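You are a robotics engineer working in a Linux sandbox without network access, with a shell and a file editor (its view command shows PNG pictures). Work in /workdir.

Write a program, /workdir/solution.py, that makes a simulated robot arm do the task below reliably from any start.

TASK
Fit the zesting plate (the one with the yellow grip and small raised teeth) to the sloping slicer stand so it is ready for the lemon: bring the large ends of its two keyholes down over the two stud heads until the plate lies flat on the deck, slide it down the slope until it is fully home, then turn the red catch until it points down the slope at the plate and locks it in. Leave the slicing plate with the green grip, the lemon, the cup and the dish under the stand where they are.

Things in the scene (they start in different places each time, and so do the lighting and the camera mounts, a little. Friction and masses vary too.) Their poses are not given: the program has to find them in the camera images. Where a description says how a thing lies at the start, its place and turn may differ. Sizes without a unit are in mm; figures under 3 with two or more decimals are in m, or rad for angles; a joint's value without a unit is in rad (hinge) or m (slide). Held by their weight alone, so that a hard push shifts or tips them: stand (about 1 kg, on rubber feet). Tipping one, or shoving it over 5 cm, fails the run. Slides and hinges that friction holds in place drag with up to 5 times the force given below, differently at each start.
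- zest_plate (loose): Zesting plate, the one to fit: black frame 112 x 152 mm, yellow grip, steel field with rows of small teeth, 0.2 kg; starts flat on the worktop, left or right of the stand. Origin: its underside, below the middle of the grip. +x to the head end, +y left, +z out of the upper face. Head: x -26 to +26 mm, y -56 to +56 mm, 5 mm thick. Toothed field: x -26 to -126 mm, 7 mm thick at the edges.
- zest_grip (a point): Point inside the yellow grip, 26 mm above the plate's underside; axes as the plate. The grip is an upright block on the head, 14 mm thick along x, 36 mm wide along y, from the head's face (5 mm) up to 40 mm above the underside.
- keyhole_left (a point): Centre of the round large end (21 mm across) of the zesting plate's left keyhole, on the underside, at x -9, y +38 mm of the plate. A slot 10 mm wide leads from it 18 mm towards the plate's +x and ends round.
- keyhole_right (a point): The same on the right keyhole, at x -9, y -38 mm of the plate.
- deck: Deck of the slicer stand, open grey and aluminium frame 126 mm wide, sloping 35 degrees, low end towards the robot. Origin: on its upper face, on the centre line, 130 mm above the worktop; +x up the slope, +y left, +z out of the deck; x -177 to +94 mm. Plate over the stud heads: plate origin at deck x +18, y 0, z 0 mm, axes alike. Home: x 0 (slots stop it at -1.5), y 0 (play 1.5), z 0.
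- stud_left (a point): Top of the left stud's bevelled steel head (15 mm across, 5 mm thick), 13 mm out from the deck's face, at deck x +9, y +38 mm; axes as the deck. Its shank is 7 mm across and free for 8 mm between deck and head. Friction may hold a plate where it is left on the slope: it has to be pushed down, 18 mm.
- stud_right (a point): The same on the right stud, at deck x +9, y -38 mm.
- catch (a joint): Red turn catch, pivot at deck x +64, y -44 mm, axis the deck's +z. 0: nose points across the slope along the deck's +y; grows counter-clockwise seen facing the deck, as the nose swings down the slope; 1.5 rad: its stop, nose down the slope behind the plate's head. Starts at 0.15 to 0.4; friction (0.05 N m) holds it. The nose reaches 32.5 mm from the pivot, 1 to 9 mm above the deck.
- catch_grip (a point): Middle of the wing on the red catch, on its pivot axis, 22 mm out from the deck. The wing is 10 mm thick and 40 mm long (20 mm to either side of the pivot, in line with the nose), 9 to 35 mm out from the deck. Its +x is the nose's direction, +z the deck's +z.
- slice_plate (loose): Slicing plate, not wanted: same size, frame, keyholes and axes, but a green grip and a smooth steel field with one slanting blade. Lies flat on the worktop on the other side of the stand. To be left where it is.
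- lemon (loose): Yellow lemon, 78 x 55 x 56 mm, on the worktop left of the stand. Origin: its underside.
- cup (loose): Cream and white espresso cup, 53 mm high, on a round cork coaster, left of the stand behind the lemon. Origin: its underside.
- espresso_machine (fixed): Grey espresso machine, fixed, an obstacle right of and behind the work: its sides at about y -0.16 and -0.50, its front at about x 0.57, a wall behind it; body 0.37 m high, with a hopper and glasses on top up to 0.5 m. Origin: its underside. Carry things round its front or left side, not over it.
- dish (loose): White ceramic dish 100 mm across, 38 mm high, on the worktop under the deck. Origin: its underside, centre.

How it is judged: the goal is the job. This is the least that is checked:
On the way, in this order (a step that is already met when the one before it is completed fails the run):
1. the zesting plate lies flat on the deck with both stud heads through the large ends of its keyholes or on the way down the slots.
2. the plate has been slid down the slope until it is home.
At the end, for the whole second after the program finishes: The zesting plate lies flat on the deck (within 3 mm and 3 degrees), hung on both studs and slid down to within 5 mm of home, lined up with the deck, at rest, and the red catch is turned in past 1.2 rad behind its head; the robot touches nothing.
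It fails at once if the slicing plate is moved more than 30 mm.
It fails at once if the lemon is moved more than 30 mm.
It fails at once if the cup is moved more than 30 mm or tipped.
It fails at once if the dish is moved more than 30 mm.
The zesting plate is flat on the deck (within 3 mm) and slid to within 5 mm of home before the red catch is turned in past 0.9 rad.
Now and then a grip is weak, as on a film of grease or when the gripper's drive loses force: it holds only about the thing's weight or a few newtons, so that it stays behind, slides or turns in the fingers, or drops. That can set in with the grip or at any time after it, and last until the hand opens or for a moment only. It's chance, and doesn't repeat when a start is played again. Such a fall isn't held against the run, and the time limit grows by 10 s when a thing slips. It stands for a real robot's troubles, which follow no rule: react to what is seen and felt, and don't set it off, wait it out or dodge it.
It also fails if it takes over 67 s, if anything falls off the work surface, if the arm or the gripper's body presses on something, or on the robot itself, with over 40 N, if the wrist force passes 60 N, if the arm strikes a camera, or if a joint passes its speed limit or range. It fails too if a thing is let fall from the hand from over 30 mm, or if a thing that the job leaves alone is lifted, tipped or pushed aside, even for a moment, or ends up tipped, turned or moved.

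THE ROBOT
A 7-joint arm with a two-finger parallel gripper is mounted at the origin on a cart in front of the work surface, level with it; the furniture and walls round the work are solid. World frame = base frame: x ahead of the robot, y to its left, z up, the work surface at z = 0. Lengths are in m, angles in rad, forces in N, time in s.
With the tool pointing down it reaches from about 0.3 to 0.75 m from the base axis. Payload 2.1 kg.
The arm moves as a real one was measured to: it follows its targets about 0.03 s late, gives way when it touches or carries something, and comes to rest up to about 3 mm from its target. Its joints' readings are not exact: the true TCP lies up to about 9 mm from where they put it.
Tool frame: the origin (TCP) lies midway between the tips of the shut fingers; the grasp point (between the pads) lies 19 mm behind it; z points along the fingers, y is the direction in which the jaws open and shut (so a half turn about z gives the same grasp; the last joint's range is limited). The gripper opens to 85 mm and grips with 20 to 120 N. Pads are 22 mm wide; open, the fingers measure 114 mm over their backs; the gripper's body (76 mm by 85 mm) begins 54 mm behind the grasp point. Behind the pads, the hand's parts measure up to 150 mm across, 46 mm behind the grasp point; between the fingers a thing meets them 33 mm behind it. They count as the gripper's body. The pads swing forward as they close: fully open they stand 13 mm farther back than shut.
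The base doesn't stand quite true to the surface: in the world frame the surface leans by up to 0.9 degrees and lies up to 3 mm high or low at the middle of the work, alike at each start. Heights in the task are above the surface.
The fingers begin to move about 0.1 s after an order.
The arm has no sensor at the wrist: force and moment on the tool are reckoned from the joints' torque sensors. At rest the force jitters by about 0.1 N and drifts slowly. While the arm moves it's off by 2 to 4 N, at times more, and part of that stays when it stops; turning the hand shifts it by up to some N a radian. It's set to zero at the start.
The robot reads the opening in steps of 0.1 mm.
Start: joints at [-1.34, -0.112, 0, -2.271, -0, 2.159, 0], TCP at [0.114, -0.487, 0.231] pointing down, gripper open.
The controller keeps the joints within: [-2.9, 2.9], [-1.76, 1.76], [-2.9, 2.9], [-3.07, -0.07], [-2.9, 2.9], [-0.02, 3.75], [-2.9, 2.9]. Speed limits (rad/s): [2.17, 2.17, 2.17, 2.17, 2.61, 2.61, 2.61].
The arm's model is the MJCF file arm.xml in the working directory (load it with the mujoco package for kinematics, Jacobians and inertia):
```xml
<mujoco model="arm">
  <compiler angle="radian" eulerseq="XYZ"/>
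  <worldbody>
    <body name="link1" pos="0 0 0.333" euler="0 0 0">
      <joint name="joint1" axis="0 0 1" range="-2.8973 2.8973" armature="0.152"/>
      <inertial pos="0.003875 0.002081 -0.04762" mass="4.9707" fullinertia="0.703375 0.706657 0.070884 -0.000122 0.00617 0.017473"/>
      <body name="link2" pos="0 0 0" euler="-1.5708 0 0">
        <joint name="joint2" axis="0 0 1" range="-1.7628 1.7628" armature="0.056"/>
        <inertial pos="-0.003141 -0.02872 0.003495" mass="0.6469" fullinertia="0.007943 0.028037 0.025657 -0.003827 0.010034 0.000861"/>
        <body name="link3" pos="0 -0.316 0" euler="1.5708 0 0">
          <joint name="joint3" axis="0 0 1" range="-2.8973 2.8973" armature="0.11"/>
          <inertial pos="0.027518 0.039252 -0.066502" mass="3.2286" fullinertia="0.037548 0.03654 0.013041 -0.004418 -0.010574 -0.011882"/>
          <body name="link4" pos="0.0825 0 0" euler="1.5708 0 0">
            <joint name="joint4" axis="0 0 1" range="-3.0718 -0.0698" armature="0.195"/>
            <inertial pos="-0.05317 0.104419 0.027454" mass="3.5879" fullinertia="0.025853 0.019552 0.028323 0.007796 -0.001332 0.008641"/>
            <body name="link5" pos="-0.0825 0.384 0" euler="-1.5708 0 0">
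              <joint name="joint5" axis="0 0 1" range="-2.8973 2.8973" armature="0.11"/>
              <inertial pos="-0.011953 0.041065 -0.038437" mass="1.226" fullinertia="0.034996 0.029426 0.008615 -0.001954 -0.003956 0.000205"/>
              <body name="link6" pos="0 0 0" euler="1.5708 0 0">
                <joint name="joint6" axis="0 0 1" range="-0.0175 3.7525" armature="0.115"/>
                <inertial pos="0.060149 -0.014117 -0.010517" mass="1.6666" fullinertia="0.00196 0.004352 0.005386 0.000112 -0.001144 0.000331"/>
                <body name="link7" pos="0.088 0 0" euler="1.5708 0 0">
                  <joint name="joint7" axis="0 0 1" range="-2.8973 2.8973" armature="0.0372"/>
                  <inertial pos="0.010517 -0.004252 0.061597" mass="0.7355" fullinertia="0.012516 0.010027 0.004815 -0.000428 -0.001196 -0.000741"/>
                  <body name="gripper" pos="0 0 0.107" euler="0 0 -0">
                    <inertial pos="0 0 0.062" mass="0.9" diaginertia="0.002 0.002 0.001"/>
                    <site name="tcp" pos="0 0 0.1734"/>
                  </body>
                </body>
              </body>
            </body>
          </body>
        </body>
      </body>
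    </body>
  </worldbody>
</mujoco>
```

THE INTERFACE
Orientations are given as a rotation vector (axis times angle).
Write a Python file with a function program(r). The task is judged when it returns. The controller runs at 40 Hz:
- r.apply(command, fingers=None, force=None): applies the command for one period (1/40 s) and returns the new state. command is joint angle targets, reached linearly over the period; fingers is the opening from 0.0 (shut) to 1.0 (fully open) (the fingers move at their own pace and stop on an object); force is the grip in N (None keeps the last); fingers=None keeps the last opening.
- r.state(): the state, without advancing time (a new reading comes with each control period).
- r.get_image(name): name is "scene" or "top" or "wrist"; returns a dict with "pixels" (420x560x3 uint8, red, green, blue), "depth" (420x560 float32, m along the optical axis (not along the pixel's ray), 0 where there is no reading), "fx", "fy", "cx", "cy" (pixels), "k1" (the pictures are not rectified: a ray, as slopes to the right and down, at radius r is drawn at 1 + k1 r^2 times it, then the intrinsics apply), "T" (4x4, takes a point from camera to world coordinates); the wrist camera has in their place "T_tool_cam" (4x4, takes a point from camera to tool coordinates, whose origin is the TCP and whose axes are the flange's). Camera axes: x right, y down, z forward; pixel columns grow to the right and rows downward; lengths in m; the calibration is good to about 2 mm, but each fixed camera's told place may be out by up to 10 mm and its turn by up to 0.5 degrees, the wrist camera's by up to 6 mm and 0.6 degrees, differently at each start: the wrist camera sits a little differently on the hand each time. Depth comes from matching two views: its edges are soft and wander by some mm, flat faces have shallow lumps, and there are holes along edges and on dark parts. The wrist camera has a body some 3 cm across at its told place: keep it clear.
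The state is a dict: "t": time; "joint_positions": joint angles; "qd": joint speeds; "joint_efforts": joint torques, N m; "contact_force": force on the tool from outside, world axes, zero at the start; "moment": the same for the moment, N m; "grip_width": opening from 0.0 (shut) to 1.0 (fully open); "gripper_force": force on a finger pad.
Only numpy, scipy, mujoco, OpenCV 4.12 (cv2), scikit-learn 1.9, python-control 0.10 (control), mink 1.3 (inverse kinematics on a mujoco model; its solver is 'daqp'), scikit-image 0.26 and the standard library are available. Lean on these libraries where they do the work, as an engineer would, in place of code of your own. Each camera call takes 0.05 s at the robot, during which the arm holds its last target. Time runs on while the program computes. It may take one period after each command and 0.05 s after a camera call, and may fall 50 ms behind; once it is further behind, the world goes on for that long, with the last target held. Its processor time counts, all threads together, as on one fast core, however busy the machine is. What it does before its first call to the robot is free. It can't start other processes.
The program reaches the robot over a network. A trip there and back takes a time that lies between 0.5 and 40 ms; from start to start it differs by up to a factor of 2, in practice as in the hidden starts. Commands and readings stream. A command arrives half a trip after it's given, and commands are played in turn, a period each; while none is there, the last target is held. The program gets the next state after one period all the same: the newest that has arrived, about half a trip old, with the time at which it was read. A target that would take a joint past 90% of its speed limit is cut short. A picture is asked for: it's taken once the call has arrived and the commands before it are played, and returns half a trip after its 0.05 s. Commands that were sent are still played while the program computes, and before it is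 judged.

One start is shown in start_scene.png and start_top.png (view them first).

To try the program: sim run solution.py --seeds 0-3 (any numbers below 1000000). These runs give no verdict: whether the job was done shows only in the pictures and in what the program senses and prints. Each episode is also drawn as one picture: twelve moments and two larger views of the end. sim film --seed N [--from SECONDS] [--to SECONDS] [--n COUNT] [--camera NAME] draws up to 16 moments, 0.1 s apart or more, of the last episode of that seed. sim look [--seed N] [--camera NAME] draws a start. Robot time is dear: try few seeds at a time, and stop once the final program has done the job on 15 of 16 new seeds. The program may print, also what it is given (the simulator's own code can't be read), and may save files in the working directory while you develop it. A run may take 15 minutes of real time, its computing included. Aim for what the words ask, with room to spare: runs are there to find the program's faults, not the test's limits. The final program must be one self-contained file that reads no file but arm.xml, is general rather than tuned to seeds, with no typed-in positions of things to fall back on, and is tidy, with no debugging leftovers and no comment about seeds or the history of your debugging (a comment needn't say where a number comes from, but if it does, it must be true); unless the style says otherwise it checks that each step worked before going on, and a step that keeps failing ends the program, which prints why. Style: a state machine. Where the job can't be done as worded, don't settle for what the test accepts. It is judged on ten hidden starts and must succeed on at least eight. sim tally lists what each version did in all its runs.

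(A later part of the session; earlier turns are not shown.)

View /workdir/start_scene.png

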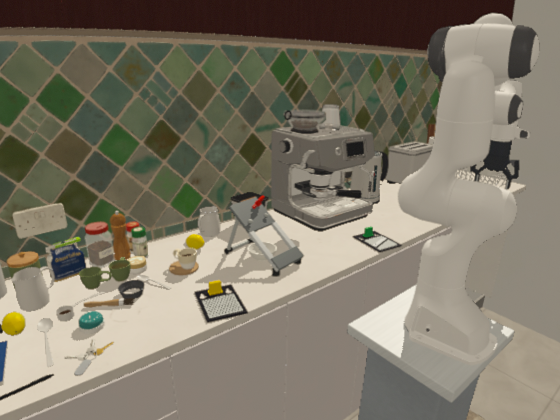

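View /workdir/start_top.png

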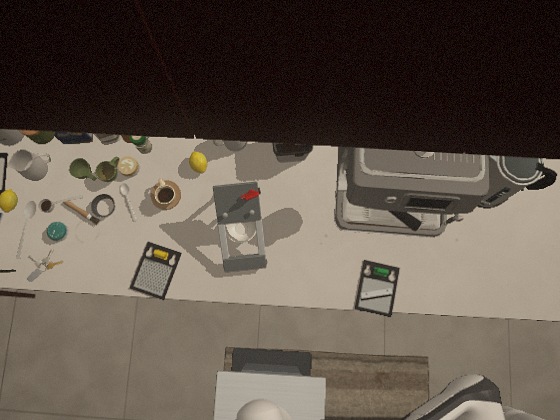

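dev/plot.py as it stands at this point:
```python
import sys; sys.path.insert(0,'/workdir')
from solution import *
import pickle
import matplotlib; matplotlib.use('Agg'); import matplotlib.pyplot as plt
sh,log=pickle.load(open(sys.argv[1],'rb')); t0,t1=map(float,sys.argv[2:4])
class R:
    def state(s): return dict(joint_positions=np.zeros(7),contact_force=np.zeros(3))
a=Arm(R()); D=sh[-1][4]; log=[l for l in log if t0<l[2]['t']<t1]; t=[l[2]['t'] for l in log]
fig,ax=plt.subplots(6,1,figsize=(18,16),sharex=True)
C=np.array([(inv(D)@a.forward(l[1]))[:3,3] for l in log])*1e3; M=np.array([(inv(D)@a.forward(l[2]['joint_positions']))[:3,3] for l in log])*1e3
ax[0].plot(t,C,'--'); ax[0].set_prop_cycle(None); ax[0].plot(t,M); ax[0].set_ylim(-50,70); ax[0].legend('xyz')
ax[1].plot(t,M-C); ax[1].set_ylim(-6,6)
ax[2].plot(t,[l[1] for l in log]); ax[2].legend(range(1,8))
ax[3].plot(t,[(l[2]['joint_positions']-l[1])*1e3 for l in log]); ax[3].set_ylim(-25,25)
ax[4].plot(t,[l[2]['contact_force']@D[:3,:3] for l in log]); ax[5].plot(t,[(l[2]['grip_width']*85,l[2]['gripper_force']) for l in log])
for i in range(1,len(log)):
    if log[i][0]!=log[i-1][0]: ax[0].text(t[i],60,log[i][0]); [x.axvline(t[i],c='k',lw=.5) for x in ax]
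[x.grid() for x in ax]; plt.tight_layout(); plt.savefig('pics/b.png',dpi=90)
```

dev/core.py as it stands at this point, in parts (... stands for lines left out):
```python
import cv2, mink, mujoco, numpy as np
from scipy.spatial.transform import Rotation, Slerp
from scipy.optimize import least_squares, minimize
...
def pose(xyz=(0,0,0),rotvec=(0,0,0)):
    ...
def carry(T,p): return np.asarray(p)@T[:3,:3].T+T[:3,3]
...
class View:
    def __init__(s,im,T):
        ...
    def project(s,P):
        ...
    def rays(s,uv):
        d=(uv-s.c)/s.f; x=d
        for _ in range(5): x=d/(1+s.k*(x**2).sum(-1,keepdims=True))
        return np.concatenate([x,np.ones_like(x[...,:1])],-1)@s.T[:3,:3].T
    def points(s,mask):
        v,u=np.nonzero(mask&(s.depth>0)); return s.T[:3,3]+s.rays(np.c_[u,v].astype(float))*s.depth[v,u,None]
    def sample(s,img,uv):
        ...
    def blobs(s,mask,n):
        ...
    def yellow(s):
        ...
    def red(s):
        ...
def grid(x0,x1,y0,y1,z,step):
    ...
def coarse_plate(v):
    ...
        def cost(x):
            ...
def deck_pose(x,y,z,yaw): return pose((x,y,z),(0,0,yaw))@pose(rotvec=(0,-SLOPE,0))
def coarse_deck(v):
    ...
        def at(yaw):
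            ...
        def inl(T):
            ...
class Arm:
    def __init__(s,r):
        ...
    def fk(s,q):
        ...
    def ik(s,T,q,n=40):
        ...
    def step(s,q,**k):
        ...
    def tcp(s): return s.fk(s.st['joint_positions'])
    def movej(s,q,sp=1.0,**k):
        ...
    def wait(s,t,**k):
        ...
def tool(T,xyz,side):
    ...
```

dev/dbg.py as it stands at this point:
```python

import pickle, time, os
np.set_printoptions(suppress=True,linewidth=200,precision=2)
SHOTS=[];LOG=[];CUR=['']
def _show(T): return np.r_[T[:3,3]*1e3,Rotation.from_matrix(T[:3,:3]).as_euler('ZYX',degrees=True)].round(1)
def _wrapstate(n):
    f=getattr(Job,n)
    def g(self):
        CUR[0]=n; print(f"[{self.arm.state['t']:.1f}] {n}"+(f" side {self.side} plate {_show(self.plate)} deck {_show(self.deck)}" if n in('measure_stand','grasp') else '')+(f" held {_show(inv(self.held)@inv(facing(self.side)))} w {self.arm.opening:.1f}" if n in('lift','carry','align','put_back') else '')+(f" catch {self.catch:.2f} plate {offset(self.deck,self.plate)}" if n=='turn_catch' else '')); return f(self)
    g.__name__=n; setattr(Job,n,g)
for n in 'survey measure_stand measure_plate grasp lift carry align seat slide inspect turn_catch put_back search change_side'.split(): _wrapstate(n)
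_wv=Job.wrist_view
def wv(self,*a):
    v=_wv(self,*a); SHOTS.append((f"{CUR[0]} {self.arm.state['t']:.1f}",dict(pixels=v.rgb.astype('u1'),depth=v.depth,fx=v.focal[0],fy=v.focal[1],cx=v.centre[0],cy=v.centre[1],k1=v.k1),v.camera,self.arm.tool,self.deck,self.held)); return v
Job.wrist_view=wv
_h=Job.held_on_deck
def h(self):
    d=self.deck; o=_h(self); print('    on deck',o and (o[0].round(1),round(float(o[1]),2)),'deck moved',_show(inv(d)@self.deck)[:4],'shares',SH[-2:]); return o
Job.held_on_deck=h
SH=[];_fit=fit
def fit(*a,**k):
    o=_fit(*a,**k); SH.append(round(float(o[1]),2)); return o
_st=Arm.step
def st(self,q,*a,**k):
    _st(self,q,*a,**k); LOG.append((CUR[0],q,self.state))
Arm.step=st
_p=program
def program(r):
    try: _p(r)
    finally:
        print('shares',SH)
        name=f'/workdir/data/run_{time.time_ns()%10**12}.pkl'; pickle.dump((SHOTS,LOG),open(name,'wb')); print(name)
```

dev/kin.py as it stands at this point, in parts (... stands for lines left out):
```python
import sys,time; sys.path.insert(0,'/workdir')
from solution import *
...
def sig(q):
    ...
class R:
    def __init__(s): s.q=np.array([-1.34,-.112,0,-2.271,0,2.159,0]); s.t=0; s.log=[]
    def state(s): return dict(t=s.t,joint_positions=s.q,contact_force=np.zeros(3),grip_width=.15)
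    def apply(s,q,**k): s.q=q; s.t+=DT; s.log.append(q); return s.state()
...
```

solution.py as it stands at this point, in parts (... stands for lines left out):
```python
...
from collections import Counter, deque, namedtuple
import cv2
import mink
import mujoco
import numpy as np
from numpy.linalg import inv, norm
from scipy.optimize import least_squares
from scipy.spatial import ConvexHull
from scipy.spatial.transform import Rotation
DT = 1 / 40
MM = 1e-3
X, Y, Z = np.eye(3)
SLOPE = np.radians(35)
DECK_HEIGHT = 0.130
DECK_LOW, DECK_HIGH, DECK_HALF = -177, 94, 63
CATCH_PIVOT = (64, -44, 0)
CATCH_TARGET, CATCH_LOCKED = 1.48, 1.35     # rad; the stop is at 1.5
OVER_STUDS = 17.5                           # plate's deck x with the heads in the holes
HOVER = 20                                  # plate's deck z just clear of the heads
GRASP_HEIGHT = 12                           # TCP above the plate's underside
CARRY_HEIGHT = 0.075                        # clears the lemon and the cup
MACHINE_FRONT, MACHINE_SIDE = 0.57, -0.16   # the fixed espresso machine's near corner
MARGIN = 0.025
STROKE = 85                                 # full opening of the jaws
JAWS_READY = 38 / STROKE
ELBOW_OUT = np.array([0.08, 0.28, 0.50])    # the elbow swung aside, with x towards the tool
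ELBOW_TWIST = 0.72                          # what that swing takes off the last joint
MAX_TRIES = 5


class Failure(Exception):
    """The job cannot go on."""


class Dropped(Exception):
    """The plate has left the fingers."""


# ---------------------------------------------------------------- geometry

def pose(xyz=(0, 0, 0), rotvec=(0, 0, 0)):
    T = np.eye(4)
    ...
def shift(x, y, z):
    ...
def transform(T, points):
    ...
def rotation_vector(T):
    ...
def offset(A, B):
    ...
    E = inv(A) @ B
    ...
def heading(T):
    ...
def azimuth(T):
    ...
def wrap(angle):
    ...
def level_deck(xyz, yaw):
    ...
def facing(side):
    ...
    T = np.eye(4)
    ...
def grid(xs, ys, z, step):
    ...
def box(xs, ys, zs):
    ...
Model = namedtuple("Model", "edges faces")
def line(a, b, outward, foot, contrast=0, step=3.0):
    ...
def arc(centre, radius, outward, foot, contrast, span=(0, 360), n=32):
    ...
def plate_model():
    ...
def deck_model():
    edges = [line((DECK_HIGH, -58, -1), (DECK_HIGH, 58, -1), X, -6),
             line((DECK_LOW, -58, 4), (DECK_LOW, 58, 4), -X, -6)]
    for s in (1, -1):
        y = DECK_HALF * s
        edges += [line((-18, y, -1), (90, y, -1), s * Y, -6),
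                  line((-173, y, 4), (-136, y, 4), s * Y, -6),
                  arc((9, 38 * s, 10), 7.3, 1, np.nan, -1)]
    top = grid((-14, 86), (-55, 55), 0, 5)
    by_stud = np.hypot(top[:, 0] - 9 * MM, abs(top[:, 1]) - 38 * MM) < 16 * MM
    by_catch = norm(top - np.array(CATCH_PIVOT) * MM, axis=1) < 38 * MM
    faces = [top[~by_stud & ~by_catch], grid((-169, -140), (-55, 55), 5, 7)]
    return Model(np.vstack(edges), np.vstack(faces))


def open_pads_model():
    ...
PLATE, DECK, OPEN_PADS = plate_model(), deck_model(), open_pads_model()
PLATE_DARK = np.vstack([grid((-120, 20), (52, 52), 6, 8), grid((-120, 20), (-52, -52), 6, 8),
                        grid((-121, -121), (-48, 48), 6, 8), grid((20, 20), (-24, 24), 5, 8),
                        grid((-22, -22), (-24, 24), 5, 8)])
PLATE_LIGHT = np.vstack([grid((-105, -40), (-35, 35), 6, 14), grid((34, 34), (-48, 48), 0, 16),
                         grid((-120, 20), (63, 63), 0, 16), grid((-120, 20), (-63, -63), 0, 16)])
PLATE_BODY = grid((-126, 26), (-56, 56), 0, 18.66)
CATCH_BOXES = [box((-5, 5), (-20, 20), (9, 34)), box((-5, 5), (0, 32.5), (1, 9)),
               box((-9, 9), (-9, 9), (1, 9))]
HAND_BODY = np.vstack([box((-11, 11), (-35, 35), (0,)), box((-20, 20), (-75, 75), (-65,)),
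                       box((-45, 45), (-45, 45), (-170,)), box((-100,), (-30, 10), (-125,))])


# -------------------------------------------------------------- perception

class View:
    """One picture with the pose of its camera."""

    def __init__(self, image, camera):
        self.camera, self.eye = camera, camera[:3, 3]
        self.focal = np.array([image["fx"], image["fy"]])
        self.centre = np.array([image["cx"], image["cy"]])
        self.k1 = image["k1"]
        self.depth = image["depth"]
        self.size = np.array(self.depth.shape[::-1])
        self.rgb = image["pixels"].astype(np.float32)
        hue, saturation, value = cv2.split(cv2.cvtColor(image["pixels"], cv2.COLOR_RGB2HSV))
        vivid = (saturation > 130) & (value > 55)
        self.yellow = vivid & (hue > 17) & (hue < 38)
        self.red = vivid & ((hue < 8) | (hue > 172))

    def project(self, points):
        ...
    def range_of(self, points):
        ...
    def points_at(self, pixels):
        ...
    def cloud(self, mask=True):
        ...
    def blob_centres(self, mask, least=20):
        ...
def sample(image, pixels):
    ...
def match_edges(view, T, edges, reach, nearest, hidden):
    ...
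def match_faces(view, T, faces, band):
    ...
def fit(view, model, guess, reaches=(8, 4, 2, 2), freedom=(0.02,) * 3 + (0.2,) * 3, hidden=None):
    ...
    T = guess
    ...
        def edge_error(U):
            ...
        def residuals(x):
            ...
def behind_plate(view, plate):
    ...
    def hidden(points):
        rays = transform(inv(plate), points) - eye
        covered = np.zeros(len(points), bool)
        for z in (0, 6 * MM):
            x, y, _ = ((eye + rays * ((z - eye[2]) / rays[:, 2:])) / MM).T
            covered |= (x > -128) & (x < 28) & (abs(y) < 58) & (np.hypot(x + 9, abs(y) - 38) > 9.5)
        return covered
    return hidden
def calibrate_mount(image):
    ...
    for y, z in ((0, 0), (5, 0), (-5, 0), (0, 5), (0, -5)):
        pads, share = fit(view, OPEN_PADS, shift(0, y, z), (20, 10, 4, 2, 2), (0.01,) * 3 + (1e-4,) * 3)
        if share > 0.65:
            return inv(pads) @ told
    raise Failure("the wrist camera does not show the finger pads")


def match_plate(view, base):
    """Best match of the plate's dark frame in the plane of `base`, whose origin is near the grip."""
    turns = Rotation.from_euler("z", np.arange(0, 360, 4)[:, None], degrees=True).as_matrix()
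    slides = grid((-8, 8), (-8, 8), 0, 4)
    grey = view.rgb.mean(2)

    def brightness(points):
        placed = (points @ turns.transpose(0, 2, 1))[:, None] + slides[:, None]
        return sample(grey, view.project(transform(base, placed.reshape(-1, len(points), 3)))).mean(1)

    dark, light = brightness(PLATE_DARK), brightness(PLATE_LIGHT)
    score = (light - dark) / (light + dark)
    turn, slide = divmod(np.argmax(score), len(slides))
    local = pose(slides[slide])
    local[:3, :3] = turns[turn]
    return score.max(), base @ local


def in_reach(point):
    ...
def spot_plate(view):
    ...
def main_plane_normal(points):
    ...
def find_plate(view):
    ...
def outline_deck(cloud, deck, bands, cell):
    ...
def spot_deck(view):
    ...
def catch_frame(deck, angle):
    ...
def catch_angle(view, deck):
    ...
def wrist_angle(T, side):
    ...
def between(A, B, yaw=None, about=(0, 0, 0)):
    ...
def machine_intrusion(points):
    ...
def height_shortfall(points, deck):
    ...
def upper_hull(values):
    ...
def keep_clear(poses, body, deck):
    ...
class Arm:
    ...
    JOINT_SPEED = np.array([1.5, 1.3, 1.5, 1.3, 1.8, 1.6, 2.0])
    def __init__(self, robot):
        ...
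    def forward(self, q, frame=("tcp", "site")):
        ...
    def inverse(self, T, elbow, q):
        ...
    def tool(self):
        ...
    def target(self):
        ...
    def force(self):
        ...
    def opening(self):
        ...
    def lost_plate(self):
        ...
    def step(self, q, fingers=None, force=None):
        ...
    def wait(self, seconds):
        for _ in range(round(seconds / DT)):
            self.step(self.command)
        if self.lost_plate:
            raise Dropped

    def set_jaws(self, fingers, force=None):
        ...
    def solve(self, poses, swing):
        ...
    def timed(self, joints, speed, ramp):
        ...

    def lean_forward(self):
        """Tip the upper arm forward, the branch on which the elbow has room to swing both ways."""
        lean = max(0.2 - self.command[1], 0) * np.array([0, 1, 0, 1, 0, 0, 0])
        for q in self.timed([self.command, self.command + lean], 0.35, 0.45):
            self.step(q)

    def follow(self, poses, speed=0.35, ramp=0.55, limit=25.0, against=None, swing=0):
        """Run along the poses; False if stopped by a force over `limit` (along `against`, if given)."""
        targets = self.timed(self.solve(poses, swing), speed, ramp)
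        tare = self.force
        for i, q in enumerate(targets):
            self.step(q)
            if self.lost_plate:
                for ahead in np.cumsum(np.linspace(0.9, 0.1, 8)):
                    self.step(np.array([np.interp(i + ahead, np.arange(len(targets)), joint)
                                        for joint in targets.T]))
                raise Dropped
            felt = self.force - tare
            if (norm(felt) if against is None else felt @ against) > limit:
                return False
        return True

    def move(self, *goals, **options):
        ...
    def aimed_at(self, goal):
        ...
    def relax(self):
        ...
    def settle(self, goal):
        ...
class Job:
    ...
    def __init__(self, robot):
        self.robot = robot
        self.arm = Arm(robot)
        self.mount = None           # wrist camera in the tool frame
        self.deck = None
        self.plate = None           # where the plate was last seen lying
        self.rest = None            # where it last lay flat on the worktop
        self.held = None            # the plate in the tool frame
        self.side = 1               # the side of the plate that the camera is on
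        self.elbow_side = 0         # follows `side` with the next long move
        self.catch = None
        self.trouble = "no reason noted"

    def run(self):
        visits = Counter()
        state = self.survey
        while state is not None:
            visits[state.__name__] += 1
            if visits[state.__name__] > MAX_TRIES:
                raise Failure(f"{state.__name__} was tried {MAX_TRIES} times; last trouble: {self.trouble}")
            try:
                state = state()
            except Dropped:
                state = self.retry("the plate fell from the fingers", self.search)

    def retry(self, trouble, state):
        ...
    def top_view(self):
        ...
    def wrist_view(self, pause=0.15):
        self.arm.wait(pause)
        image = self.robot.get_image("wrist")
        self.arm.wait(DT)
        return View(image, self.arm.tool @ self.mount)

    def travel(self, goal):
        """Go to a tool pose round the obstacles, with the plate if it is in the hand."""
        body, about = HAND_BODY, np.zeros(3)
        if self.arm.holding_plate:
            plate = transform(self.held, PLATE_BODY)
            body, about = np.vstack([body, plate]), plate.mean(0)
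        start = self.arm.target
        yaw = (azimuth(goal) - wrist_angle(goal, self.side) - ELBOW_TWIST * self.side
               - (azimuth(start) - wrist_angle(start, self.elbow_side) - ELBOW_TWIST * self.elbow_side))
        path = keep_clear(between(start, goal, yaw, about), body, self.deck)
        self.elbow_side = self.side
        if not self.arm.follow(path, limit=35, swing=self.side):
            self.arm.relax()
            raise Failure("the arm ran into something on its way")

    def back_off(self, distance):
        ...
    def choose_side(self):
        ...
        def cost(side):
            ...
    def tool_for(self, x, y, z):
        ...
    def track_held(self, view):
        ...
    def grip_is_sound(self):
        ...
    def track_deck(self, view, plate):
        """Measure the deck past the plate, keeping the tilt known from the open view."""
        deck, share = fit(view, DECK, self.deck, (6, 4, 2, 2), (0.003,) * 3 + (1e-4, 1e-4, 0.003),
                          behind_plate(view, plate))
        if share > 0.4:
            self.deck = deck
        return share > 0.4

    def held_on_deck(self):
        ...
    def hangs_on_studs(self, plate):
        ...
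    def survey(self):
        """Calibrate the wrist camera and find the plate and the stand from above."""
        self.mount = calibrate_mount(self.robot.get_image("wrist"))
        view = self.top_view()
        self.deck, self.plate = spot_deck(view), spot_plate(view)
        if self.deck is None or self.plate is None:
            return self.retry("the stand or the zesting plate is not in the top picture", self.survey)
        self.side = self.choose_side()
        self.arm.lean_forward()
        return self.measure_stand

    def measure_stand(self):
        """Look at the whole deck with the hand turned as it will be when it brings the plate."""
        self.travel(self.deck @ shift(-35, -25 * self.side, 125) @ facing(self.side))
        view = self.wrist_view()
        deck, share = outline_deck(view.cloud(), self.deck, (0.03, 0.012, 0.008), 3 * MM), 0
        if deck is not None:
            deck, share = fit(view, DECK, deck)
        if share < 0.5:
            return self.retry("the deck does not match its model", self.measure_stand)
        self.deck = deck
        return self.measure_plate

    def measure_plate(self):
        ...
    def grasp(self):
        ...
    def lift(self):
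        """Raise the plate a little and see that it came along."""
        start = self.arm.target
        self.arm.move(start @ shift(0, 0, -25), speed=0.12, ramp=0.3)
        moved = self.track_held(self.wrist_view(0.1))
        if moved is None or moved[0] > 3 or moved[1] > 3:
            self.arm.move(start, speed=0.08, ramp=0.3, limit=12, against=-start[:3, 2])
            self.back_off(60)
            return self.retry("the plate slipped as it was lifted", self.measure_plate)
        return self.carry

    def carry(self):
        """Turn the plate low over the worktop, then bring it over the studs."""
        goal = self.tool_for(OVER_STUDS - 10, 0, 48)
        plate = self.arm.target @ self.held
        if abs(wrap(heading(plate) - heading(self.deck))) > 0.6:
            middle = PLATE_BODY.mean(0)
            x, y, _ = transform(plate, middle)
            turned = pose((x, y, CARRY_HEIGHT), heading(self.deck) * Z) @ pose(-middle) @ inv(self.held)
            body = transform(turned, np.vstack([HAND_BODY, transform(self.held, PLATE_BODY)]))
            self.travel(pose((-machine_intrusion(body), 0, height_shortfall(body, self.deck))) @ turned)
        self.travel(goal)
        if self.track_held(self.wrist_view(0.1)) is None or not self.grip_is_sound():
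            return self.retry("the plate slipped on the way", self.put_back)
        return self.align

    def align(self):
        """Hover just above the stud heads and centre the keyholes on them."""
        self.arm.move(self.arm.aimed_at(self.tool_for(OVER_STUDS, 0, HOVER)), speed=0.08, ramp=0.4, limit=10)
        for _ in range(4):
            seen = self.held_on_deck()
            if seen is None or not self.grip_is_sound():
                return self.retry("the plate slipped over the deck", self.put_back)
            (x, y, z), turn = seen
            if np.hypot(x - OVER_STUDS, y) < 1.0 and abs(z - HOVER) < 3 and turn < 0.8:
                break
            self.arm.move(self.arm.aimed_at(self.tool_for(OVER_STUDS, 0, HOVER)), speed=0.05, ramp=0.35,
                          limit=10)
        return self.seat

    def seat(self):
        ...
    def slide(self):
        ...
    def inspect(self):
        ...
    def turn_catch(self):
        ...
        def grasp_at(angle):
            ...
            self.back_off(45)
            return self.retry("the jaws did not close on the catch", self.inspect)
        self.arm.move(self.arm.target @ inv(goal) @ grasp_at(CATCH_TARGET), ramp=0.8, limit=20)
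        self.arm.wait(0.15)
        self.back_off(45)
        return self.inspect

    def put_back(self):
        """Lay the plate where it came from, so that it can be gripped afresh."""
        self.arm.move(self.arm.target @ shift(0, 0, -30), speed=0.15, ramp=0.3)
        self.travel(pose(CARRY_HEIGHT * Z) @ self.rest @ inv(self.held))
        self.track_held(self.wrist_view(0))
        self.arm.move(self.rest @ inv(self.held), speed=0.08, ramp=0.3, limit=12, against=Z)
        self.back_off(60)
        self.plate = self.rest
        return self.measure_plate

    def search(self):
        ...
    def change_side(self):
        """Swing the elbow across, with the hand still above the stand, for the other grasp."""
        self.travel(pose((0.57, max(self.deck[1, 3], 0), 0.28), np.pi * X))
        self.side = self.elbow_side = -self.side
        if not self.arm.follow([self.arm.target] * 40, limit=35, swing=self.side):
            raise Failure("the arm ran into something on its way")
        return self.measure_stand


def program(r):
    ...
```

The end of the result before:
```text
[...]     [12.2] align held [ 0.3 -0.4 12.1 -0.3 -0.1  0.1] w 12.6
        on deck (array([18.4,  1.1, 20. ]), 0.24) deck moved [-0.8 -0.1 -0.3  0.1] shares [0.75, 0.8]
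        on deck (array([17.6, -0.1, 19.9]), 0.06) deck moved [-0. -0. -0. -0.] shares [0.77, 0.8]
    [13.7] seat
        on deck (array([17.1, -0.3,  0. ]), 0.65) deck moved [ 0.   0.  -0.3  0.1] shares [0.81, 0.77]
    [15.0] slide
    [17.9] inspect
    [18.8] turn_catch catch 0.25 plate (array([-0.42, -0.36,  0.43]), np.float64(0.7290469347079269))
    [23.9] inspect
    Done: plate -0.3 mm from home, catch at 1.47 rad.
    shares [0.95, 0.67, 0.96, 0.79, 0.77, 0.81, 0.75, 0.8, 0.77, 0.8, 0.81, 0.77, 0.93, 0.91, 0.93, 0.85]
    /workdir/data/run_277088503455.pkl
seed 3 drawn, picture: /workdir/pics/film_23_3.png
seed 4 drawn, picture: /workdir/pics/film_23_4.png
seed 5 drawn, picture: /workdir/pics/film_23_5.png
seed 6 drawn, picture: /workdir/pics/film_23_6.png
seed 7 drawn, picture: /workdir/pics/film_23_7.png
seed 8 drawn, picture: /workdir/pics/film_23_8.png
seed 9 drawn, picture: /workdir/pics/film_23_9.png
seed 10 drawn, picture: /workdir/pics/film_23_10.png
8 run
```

```bash
cd /workdir; python dev/plot.py data/run_241908873032.pkl 11 16; cat > dev/ov.py <<'E'
import sys; sys.path.insert(0,'/workdir')
from solution import *
import pickle
ims=[]
for a in sys.argv[1:]:
    f,i=a.split(':'); n,im,cam,tool,deck,held=pickle.load(open(f'data/run_{f}.pkl','rb'))[0][int(i)]; v=View(im,cam)
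    plate,q=fit(v,PLATE,deck if n.startswith('insp') else tool@held,(12,6,3,2)); hid=behind_plate(v,plate)
    D,s=fit(v,DECK,deck,(10,6,3,2),hidden=hid); print(n,q,s,offset(D,plate))
    p,px,nn,vis=match_edges(v,D,DECK.edges,4,None,hid); uv=v.project(transform(D,p)); e=((px-uv)*nn).sum(1)
    o=cv2.resize(im['pixels'][...,::-1],None,fx=2,fy=2,interpolation=cv2.INTER_CUBIC)
    for u,x in zip(uv,e): cv2.circle(o,tuple(np.round(u*2+.5).astype(int)),1,(0,255,0) if abs(x)<1 else (255,0,255),-1)
    ims.append(o[100:700])
cv2.imwrite('pics/a.png',np.vstack([np.hstack(ims[i:i+2]) for i in range(0,len(ims),2)]))
E
python dev/ov.py 237155584755:-2 237155584755:-1 241908873032:5 241908873032:-1
```

View /workdir/pics/a.png

View /workdir/pics/b.png

```text
inspect 19.4 0.9426751592356688 0.5960264900662252 (array([0.39626704, 0.06859702, 0.22700935]), np.float64(0.9450800953722899))
inspect 26.1 0.9492063492063492 0.6025641025641025 (array([-2.0747708 ,  0.14415721, -0.0627642 ]), np.float64(0.36387743095368685))
align 13.3 0.7468879668049793 0.6759259259259259 (array([19.00611465, -0.70996639, 19.88390104]), np.float64(1.5205772004385076))
inspect 26.2 0.9053627760252366 0.7310344827586207 (array([-0.59504872,  0.55283663,  0.4223005 ]), np.float64(0.35559824386843014))
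```

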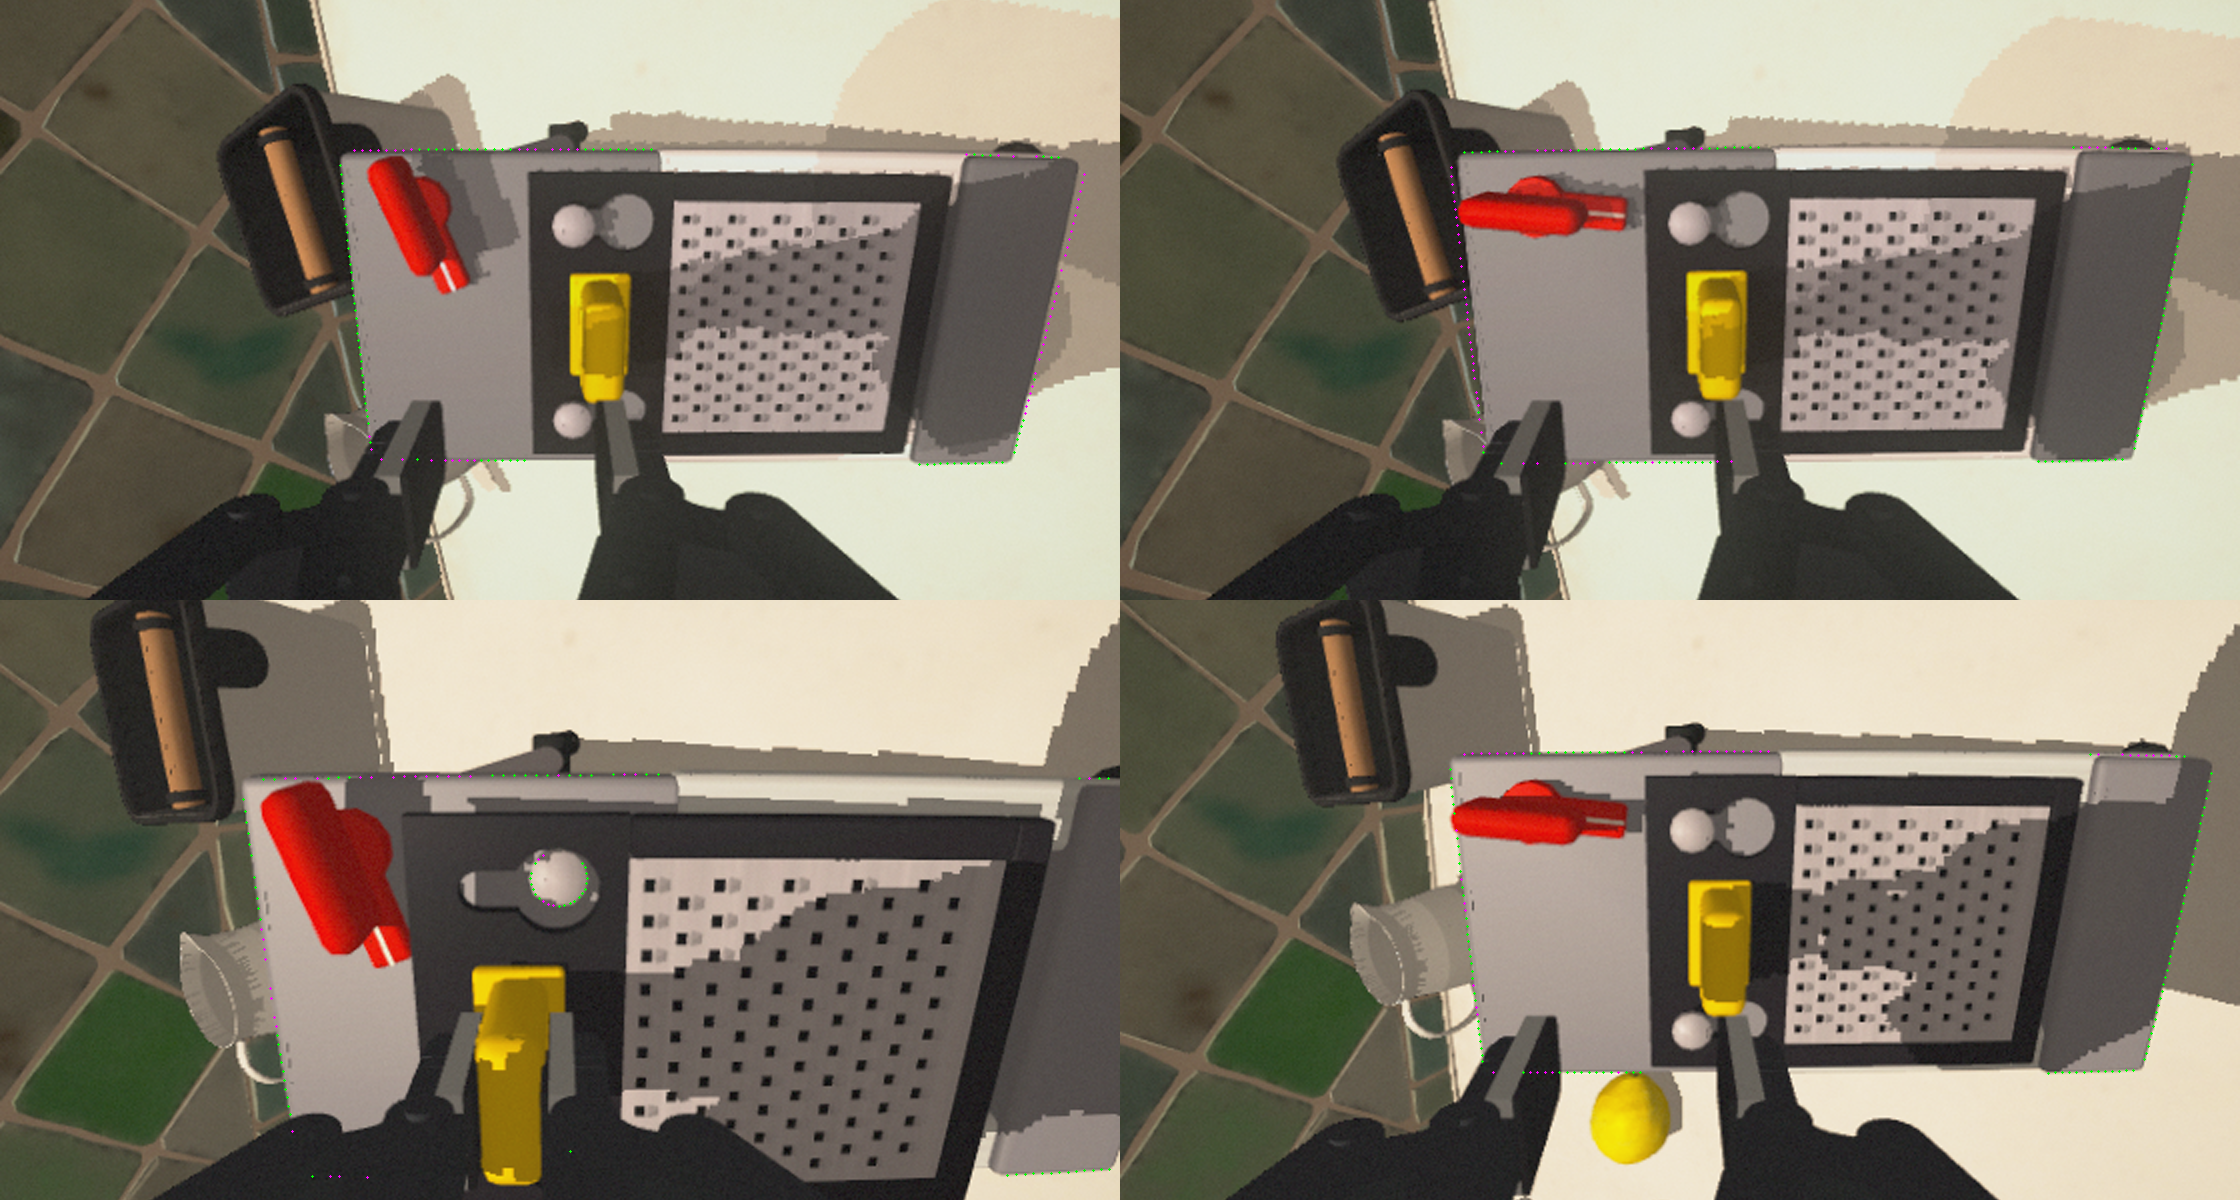

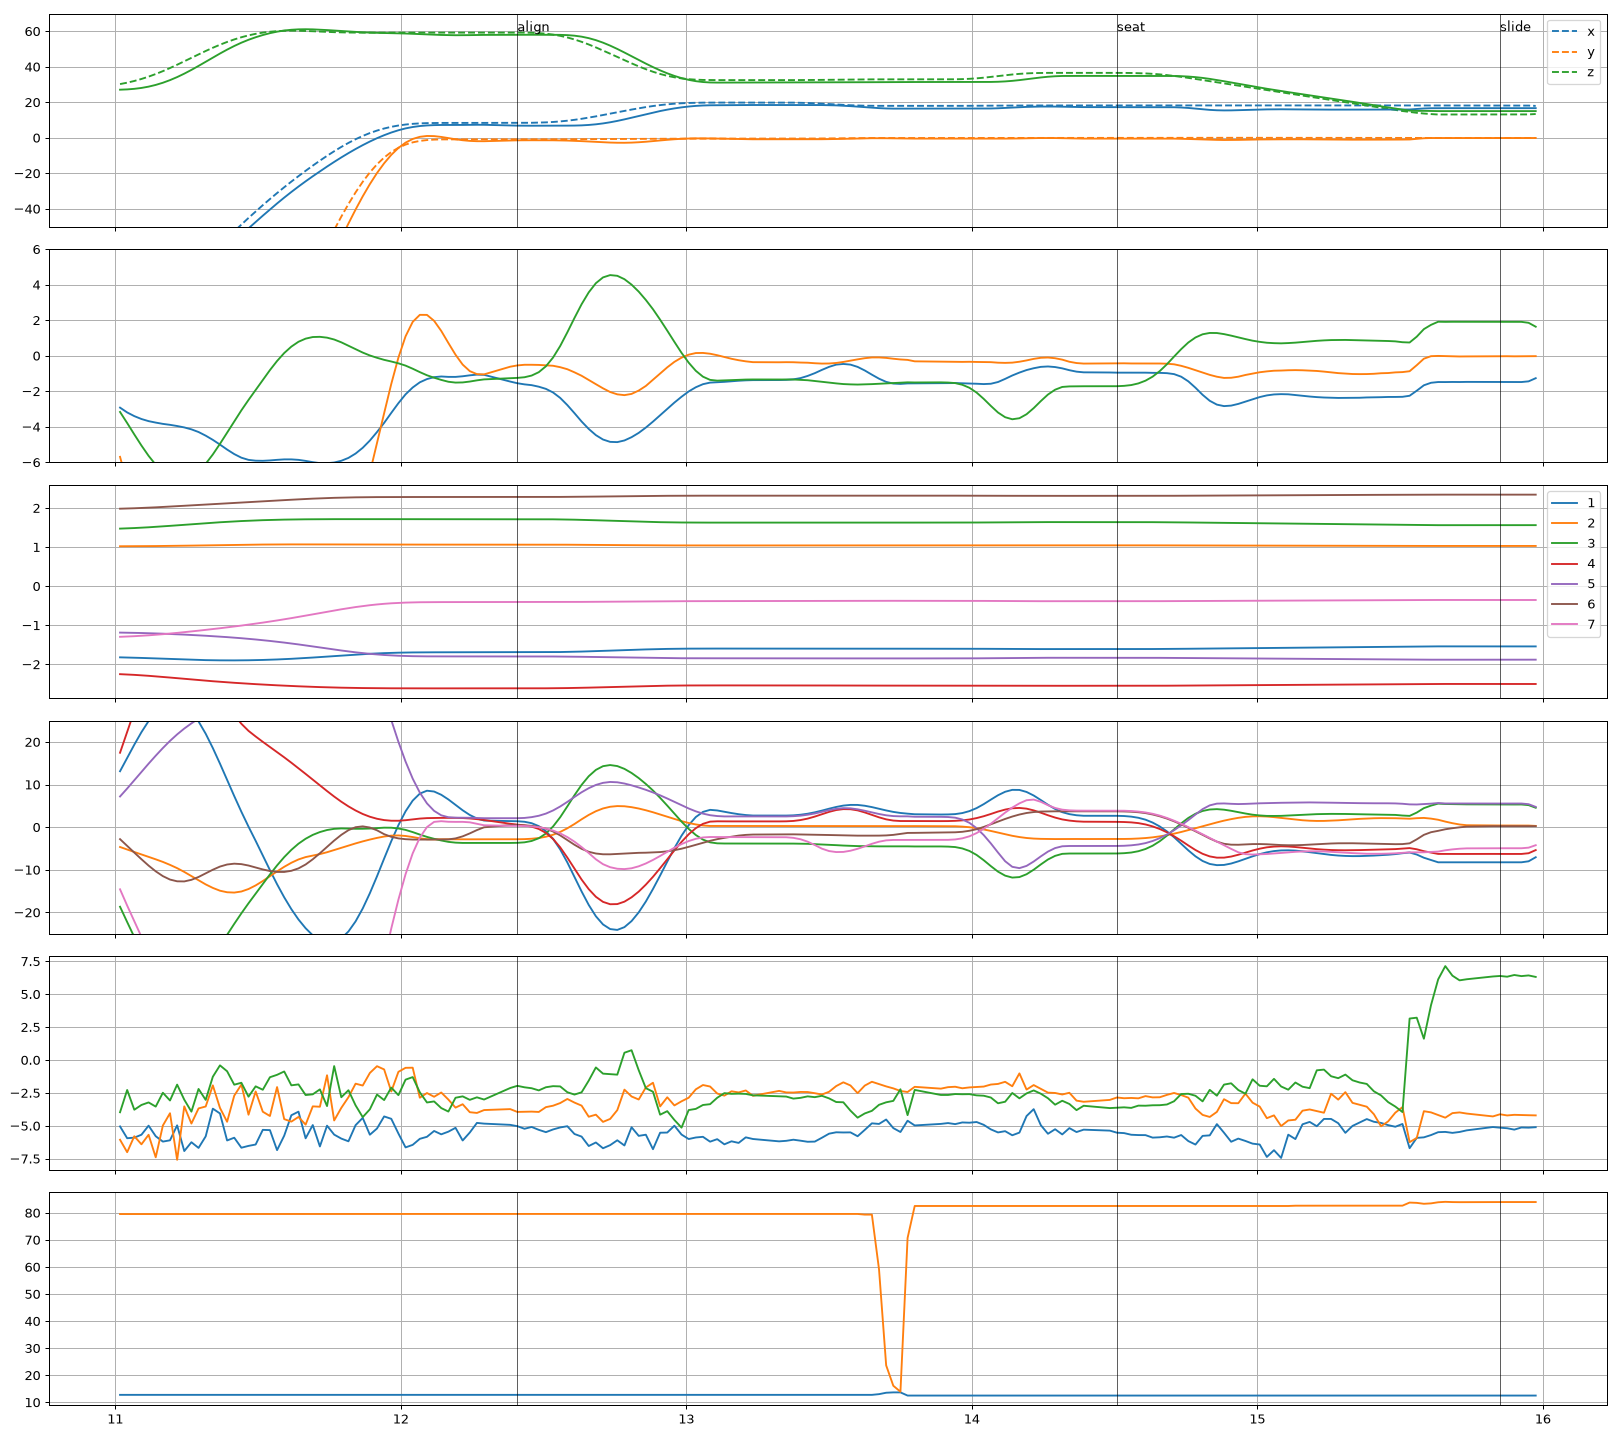

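```bash
cd /workdir; cat > dev/t9.py <<'E'
import sys; sys.path.insert(0,'/workdir')
from solution import *
import pickle,glob,os
for f in sorted(glob.glob('data/run_*'),key=os.path.getmtime)[2:]:
    sh=pickle.load(open(f,'rb'))[0]; out=[]
    for i,(n,im,cam,tool,deck,held) in enumerate(sh):
        v=View(im,cam); k=n.split()[0]
        if k=='measure_stand': todo=[('D',DECK,sh[1][4],None)]
        elif k=='measure_plate': todo=[('P',PLATE,find_plate(v),None)]
        elif k=='carry': todo=[('H',PLATE,tool@held,None)]
        elif k=='inspect': P=fit(v,PLATE,deck,(12,6,3,2))[0]; todo=[('p',PLATE,P,None),('d',DECK,deck,behind_plate(v,P))]
        else: continue
        for t,M,T,h in todo:
            T,q=fit(v,M,T,(6,4,2),hidden=h); U,q2=fit(v,Model(M.edges,M.faces[:1]),T,(6,4,3,2,2),(.02,)*3+(1e-4,1e-4,.01),hidden=h)
            c,hh=match_faces(v,U,M.faces,.008); e=np.median(transform(inv(U),c)[:,2]-hh)/transform(inv(U),v.eye)[2]
            out.append(f'{t} {e*100:5.2f}% {q:.2f}>{q2:.2f}')
    print(f[9:-4].rjust(12),' | '.join(out))
E
OMP_NUM_THREADS=1 python dev/t9.py
```

```text
 86243869600 D  0.29% 0.76>0.81 | P  0.27% 0.96>0.95 | H  0.26% 0.74>0.78 | p  0.19% 0.94>0.94 | d  0.33% 0.81>0.88 | p  0.19% 0.96>0.96 | d  0.39% 0.82>0.85
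 87370979323 D  0.02% 0.88>0.88 | P -0.02% 0.95>0.96 | H  0.06% 0.75>0.75 | p -0.01% 0.95>0.98 | d  0.14% 0.90>0.89 | p -0.01% 0.96>0.98 | d  0.22% 0.86>0.89
 88597873510 D  0.50% 0.79>0.83 | P  0.43% 0.95>0.94 | H  0.53% 0.80>0.77 | p  0.26% 0.96>0.96 | d  0.50% 0.79>0.76 | p  0.21% 0.97>0.95 | d  0.59% 0.84>0.81
235835354504 D  0.57% 0.77>0.87 | P  0.54% 0.90>0.96 | H  0.67% 0.77>0.78 | p  0.37% 0.93>0.94 | d  0.54% 0.89>0.95 | p  0.41% 0.92>0.94 | d  0.67% 0.82>0.92
236952969577 D  0.49% 0.58>0.77 | P  0.20% 0.97>0.98 | H  0.38% 0.87>0.82 | p  0.26% 0.93>0.96 | d  0.61% 0.84>0.83 | p  0.24% 0.94>0.98 | d  0.61% 0.86>0.84
237155584755 D  0.85% 0.67>0.79 | P  0.53% 0.96>0.95 | H  0.77% 0.80>0.96 | p  0.47% 0.94>0.97 | d  0.89% 0.61>0.73 | p  0.46% 0.95>0.98 | d  0.95% 0.60>0.80
241908873032 D  0.41% 0.74>0.78 | P  0.16% 0.97>0.98 | H  0.22% 0.79>0.78 | p  0.09% 0.92>0.95 | d  0.38% 0.71>0.75 | p  0.09% 0.93>0.92 | d  0.40% 0.71>0.74
271046778975 D  0.36% 0.82>0.86 | P  0.21% 0.98>0.96 | H  0.34% 0.88>0.88 | p  0.26% 0.94>0.96 | d  0.42% 0.93>0.94 | p  0.22% 0.94>0.95 | d  0.39% 0.95>0.95
272471023530 D  0.28% 0.80>0.83 | P  0.21% 0.97>0.95 | H  0.48% 0.88>0.78 | p  0.36% 0.94>0.94 | d  0.47% 0.88>0.95 | p  0.38% 0.95>0.95 | d  0.42% 0.89>0.95
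273630795861 D -0.18% 0.80>0.83 | P -0.29% 0.96>0.97 | H -0.08% 0.82>0.77 | p -0.26% 0.95>0.97 | d  0.00% 0.86>0.88 | p -0.27% 0.93>0.95 | d  0.06% 0.86>0.87
277088503455 D  0.62% 0.68>0.84 | P  0.51% 0.94>0.97 | H  0.70% 0.78>0.79 | p  0.42% 0.93>0.98 | d  0.52% 0.89>0.92 | p  0.47% 0.93>0.98 | d  0.58% 0.91>0.93
```

```bash
cd /workdir; python - <<'E'
s=open('solution.py').read()
def rep(a,b):
    global s
    assert a in s,a
    s=s.replace(a,b)
rep('''class Dropped(Exception):
    """The plate has left the fingers."""''','''class Slipped(Exception):
    """The fingers feel that their hold on the plate has given way."""''')
s=s.replace('raise Dropped','raise Slipped')
rep('''            except Dropped:
                state = self.retry("the plate fell from the fingers", self.search)''','''            except Slipped:
                state = self.retry("the grip gave way", self.check_grip)''')
rep("def __init__(self, image, camera):","def __init__(self, image, camera, depth_gain=1.0):")
rep('self.depth = image["depth"]','self.depth = image["depth"] * np.float32(depth_gain)')
rep("View(image, self.arm.tool @ self.mount)","View(image, self.arm.tool @ self.mount, self.depth_gain)")
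rep('''        self.deck = None
''','''        self.depth_gain = 1.0       # corrects the scale of its depth
        self.deck = None
''')
rep('''        rays = transform(inv(plate), points) - eye
        covered = np.zeros(len(points), bool)
''','''        local = transform(inv(plate), points)
        rays = local - eye
        covered = np.zeros(len(points), bool)
''')
rep("        return covered\n","        return covered & (local[:, 2] < 5 * MM)\n")
rep('''def match_plate(view, base):''','''def depth_error(view, deck):
    """The factor on the depth that makes it agree with the deck's size in the picture."""
    outline = Model(DECK.edges, DECK.faces[:0])
    deck, _ = fit(view, outline, deck, (4, 3, 2), (0.01,) * 3 + (1e-4, 1e-4, 0.01))
    cloud, heights = match_faces(view, deck, DECK.faces, 8 * MM)
    above = np.median(transform(inv(deck), cloud)[:, 2] - heights)
    return np.clip(1 + above / transform(inv(deck), view.eye)[2], 0.985, 1.015)


def match_plate(view, base):''')
rep('''            deck, share = fit(view, DECK, deck)
        if share < 0.5:''','''            deck, share = fit(view, DECK, deck)
        if share > 0.3:
            gain = depth_error(view, deck)
            self.depth_gain *= gain
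            view.depth *= gain
            deck, share = fit(view, DECK, deck, (4, 2, 2))
        if share < 0.5:''')
rep('''    edges = [line((DECK_HIGH, -58, -1), (DECK_HIGH, 58, -1), X, -6),
             line((DECK_LOW, -58, 4), (DECK_LOW, 58, 4), -X, -6)]
    for s in (1, -1):
        y = DECK_HALF * s
''','''    inset = 0.2     # the edges are rounded
    high, low = DECK_HIGH - inset, DECK_LOW + inset
    edges = [line((high, -58, -1), (high, 58, -1), X, -6), line((low, -58, 4), (low, 58, 4), -X, -6)]
    for s in (1, -1):
        y = (DECK_HALF - inset) * s
''')
rep('''        tare = self.force
        for i, q in enumerate(targets):
            self.step(q)
            if self.lost_plate:
                for ahead in np.cumsum(np.linspace(0.9, 0.1, 8)):
                    self.step(np.array([np.interp(i + ahead, np.arange(len(targets)), joint)
                                        for joint in targets.T]))
                raise Slipped
''','''        tare = self.force
        least_squeeze = 0.5 * self.state["gripper_force"] if self.holding_plate and swing else -np.inf
        for i, q in enumerate(targets):
            self.step(q)
            if self.lost_plate or self.state["gripper_force"] < least_squeeze:
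                self.brake(targets[i:])
                raise Slipped
''')
rep('''    def follow(self, poses, speed=0.35, ramp=0.55, limit=25.0, against=None, swing=0):
        """Run along the poses; False if stopped by a force over `limit` (along `against`, if given)."""
''','''    def brake(self, targets):
        """Come to rest quickly without leaving the path."""
        for ahead in np.cumsum(np.linspace(0.9, 0.1, 8)):
            self.step(np.array([np.interp(ahead, np.arange(len(targets)), q) for q in targets.T]))

    def follow(self, poses, speed=0.35, ramp=0.55, limit=28.0, against=None, swing=0):
        """Run along the poses; False if stopped by a force over `limit` (along `against`, if given).

        Raises Slipped if the plate is lost, or on a long move (`swing`) if the squeeze on it fades.
        """
''')
rep('''        path = keep_clear(between(start, goal, yaw, about), body, self.deck)
        self.elbow_side = self.side
        if not self.arm.follow(path, limit=35, swing=self.side):
''','''        self.long_move(keep_clear(between(start, goal, yaw, about), body, self.deck))

    def long_move(self, path):
        self.elbow_side = self.side
        if not self.arm.follow(path, swing=self.side):
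''')
rep('''        self.side = self.elbow_side = -self.side
        if not self.arm.follow([self.arm.target] * 40, limit=35, swing=self.side):
            raise Failure("the arm ran into something on its way")
''','''        self.side = -self.side
        self.long_move([self.arm.target] * 40)
''')
rep('''        self.side = self.choose_side()
        self.arm.lean''','''        self.rest, self.side = self.plate, self.choose_side()
        self.arm.lean''')
rep('''        start = self.arm.target
        self.arm.move(start @ shift(0, 0, -25), speed=0.12, ramp=0.3)
        moved = self.track_held(self.wrist_view(0.1))
        if moved is None or moved[0] > 3 or moved[1] > 3:
            self.arm.move(start, speed=0.08, ramp=0.3, limit=12, against=-start[:3, 2])
            self.back_off(60)
            return self.retry("the plate slipped as it was lifted", self.measure_plate)
        return self.carry
''','''        up = self.plate[:3, 2]
        free = self.arm.move(pose(25 * MM * up) @ self.arm.target, speed=0.1, ramp=0.35, limit=12, against=-up)
        moved = self.track_held(self.wrist_view(0.1))
        if free and moved is not None and moved[0] < 3 and moved[1] < 3:
            return self.carry
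        self.arm.move(self.plate @ inv(self.held), speed=0.06, ramp=0.3, limit=12, against=up)
        self.back_off(60)
        return self.retry("the plate did not come up with the hand", self.measure_plate)
''')
rep('''        self.travel(goal)
        if self.track_held''','''        self.travel(goal)
        if self.track_held''')
rep('''        self.arm.move(self.arm.aimed_at(self.tool_for(OVER_STUDS, 0, HOVER)), speed=0.08, ramp=0.4, limit=10)
        for _ in range(4):
            seen''','''        for _ in range(5):
            goal = self.arm.aimed_at(self.tool_for(OVER_STUDS, 0, HOVER))
            self.arm.move(goal, speed=0.08, ramp=0.4, limit=10)
            seen''')
rep('''                break
            self.arm.move(self.arm.aimed_at(self.tool_for(OVER_STUDS, 0, HOVER)), speed=0.05, ramp=0.35,
                          limit=10)
        return self.seat
''','''                return self.seat
        return self.retry("the keyholes will not stay over the studs", self.put_back)
''')
rep('''        """Measure the deck past the plate, keeping the tilt known from the open view."""''','''        """Update the deck's pose if enough of it shows past the plate; its tilt is kept."""''')
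rep("            self.deck = deck\n        return share > 0.4\n","            self.deck = deck\n")
rep('''    def put_back(self):''','''    def check_grip(self):
        """After a slip, see whether the plate is gone, askew in the fingers or still well held."""
        if self.arm.lost_plate:
            return self.retry("the plate has fallen", self.search)
        if self.track_held(self.wrist_view()) is None or not self.grip_is_sound():
            return self.retry("the plate is askew in the fingers", self.put_back)
        return self.carry

    def put_back(self):''')
open('solution.py','w').write(s)
E
sed -i 's/search change_side/search change_side check_grip/' dev/dbg.py; sed -i "s/grip_width=.15/grip_width=.15,gripper_force=80/" dev/kin.py
OMP_NUM_THREADS=1 python dev/kin.py 5 30 | tail -2
cat > dev/t10.py <<'E'
import sys; sys.path.insert(0,'/workdir')
from solution import *
import pickle,glob,os
np.set_printoptions(suppress=True,linewidth=200,precision=1)
for f in sorted(glob.glob('data/run_*'),key=os.path.getmtime)[2:]:
    sh,log=pickle.load(open(f,'rb')); out=[]
    v=View(*sh[0][1:3]); D,_=fit(v,DECK,sh[1][4]); g=depth_error(v,D); out.append(f'{g:.4f}')
    for n,im,cam,tool,deck,held in sh:
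        v=View(im,cam,g)
        if n.startswith('insp'): P=fit(v,PLATE,deck,(12,6,3,2))[0]; D,q=fit(v,DECK,deck,(10,6,3,2),hidden=behind_plate(v,P)); o=offset(D,P); out.append(f'{o[0]} {o[1]:.1f} q{q:.2f}')
    w=[(l[0],round(l[2]['t'],2),round(l[2]['gripper_force'])) for l in log if l[0] in('lift','carry','align','seat') and l[2]['gripper_force']<70]
    print(*out,w[:3])
E
OMP_NUM_THREADS=1 python dev/t10.py
```

```text
[0.56 0.02] -0.29 [ 0.44 -0.22] -0.52 side  1 q7  0.86  0.90 t 4.3 2.9 1.6 sig 0.066 0.083 dq 0.10 clr 39 mx 0.536 cx 0.43 [ 1.74  0.97 -1.44 -2.5   1.7   2.66  0.89] sw 6.975 hx 0.564 lim 4 0.25 v 2.0
[-2.82 -0.11 -2.14 -2.91 -1.87  1.51 -2.65] [ 2.36  1.24  2.09 -1.38  1.91  2.73  2.2 ]
1.0010 [-0.9 -0.5  0.3] 0.4 q0.86 [-0.9 -0.5  0.2] 0.6 q0.88 []
0.9989 [-0.9 -0.7  0.3] 0.4 q0.86 [-0.9 -0.6  0.4] 0.4 q0.86 []
1.0035 [-0.9 -0.5  0.4] 0.5 q0.83 [-0.8 -0.6  0.4] 0.5 q0.85 []
1.0048 [-0.9 -0.6  0.3] 0.3 q0.95 [-1.  -0.5  0.3] 0.3 q0.91 []
1.0029 [-0.9  0.5  0.2] 0.1 q0.91 [-0.9  0.3  0.3] 0.2 q0.88 []
1.0070 [-0.9  0.   0.2] 0.2 q0.88 [-0.9  0.   0.1] 0.2 q0.86 []
1.0027 [-0.9  0.2  0.2] 0.3 q0.89 [-0.9  0.2  0.2] 0.5 q0.83 [('align', 13.68, 59), ('align', 13.7, 24), ('align', 13.72, 16)]
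1.0021 [-0.9 -0.5  0.2] 0.3 q0.94 [-0.9 -0.5  0.4] 0.3 q0.96 []
1.0015 [-0.9 -0.5  0.3] 0.5 q0.95 [-0.9 -0.5  0.4] 0.4 q0.94 []
0.9965 [-0.8 -0.2  0.2] 0.1 q0.85 [-0.9 -0.1  0.2] 0.1 q0.85 []
1.0050 [-0.8 -0.6  0.3] 0.3 q0.92 [-0.8 -0.6  0.3] 0.3 q0.94 []
```

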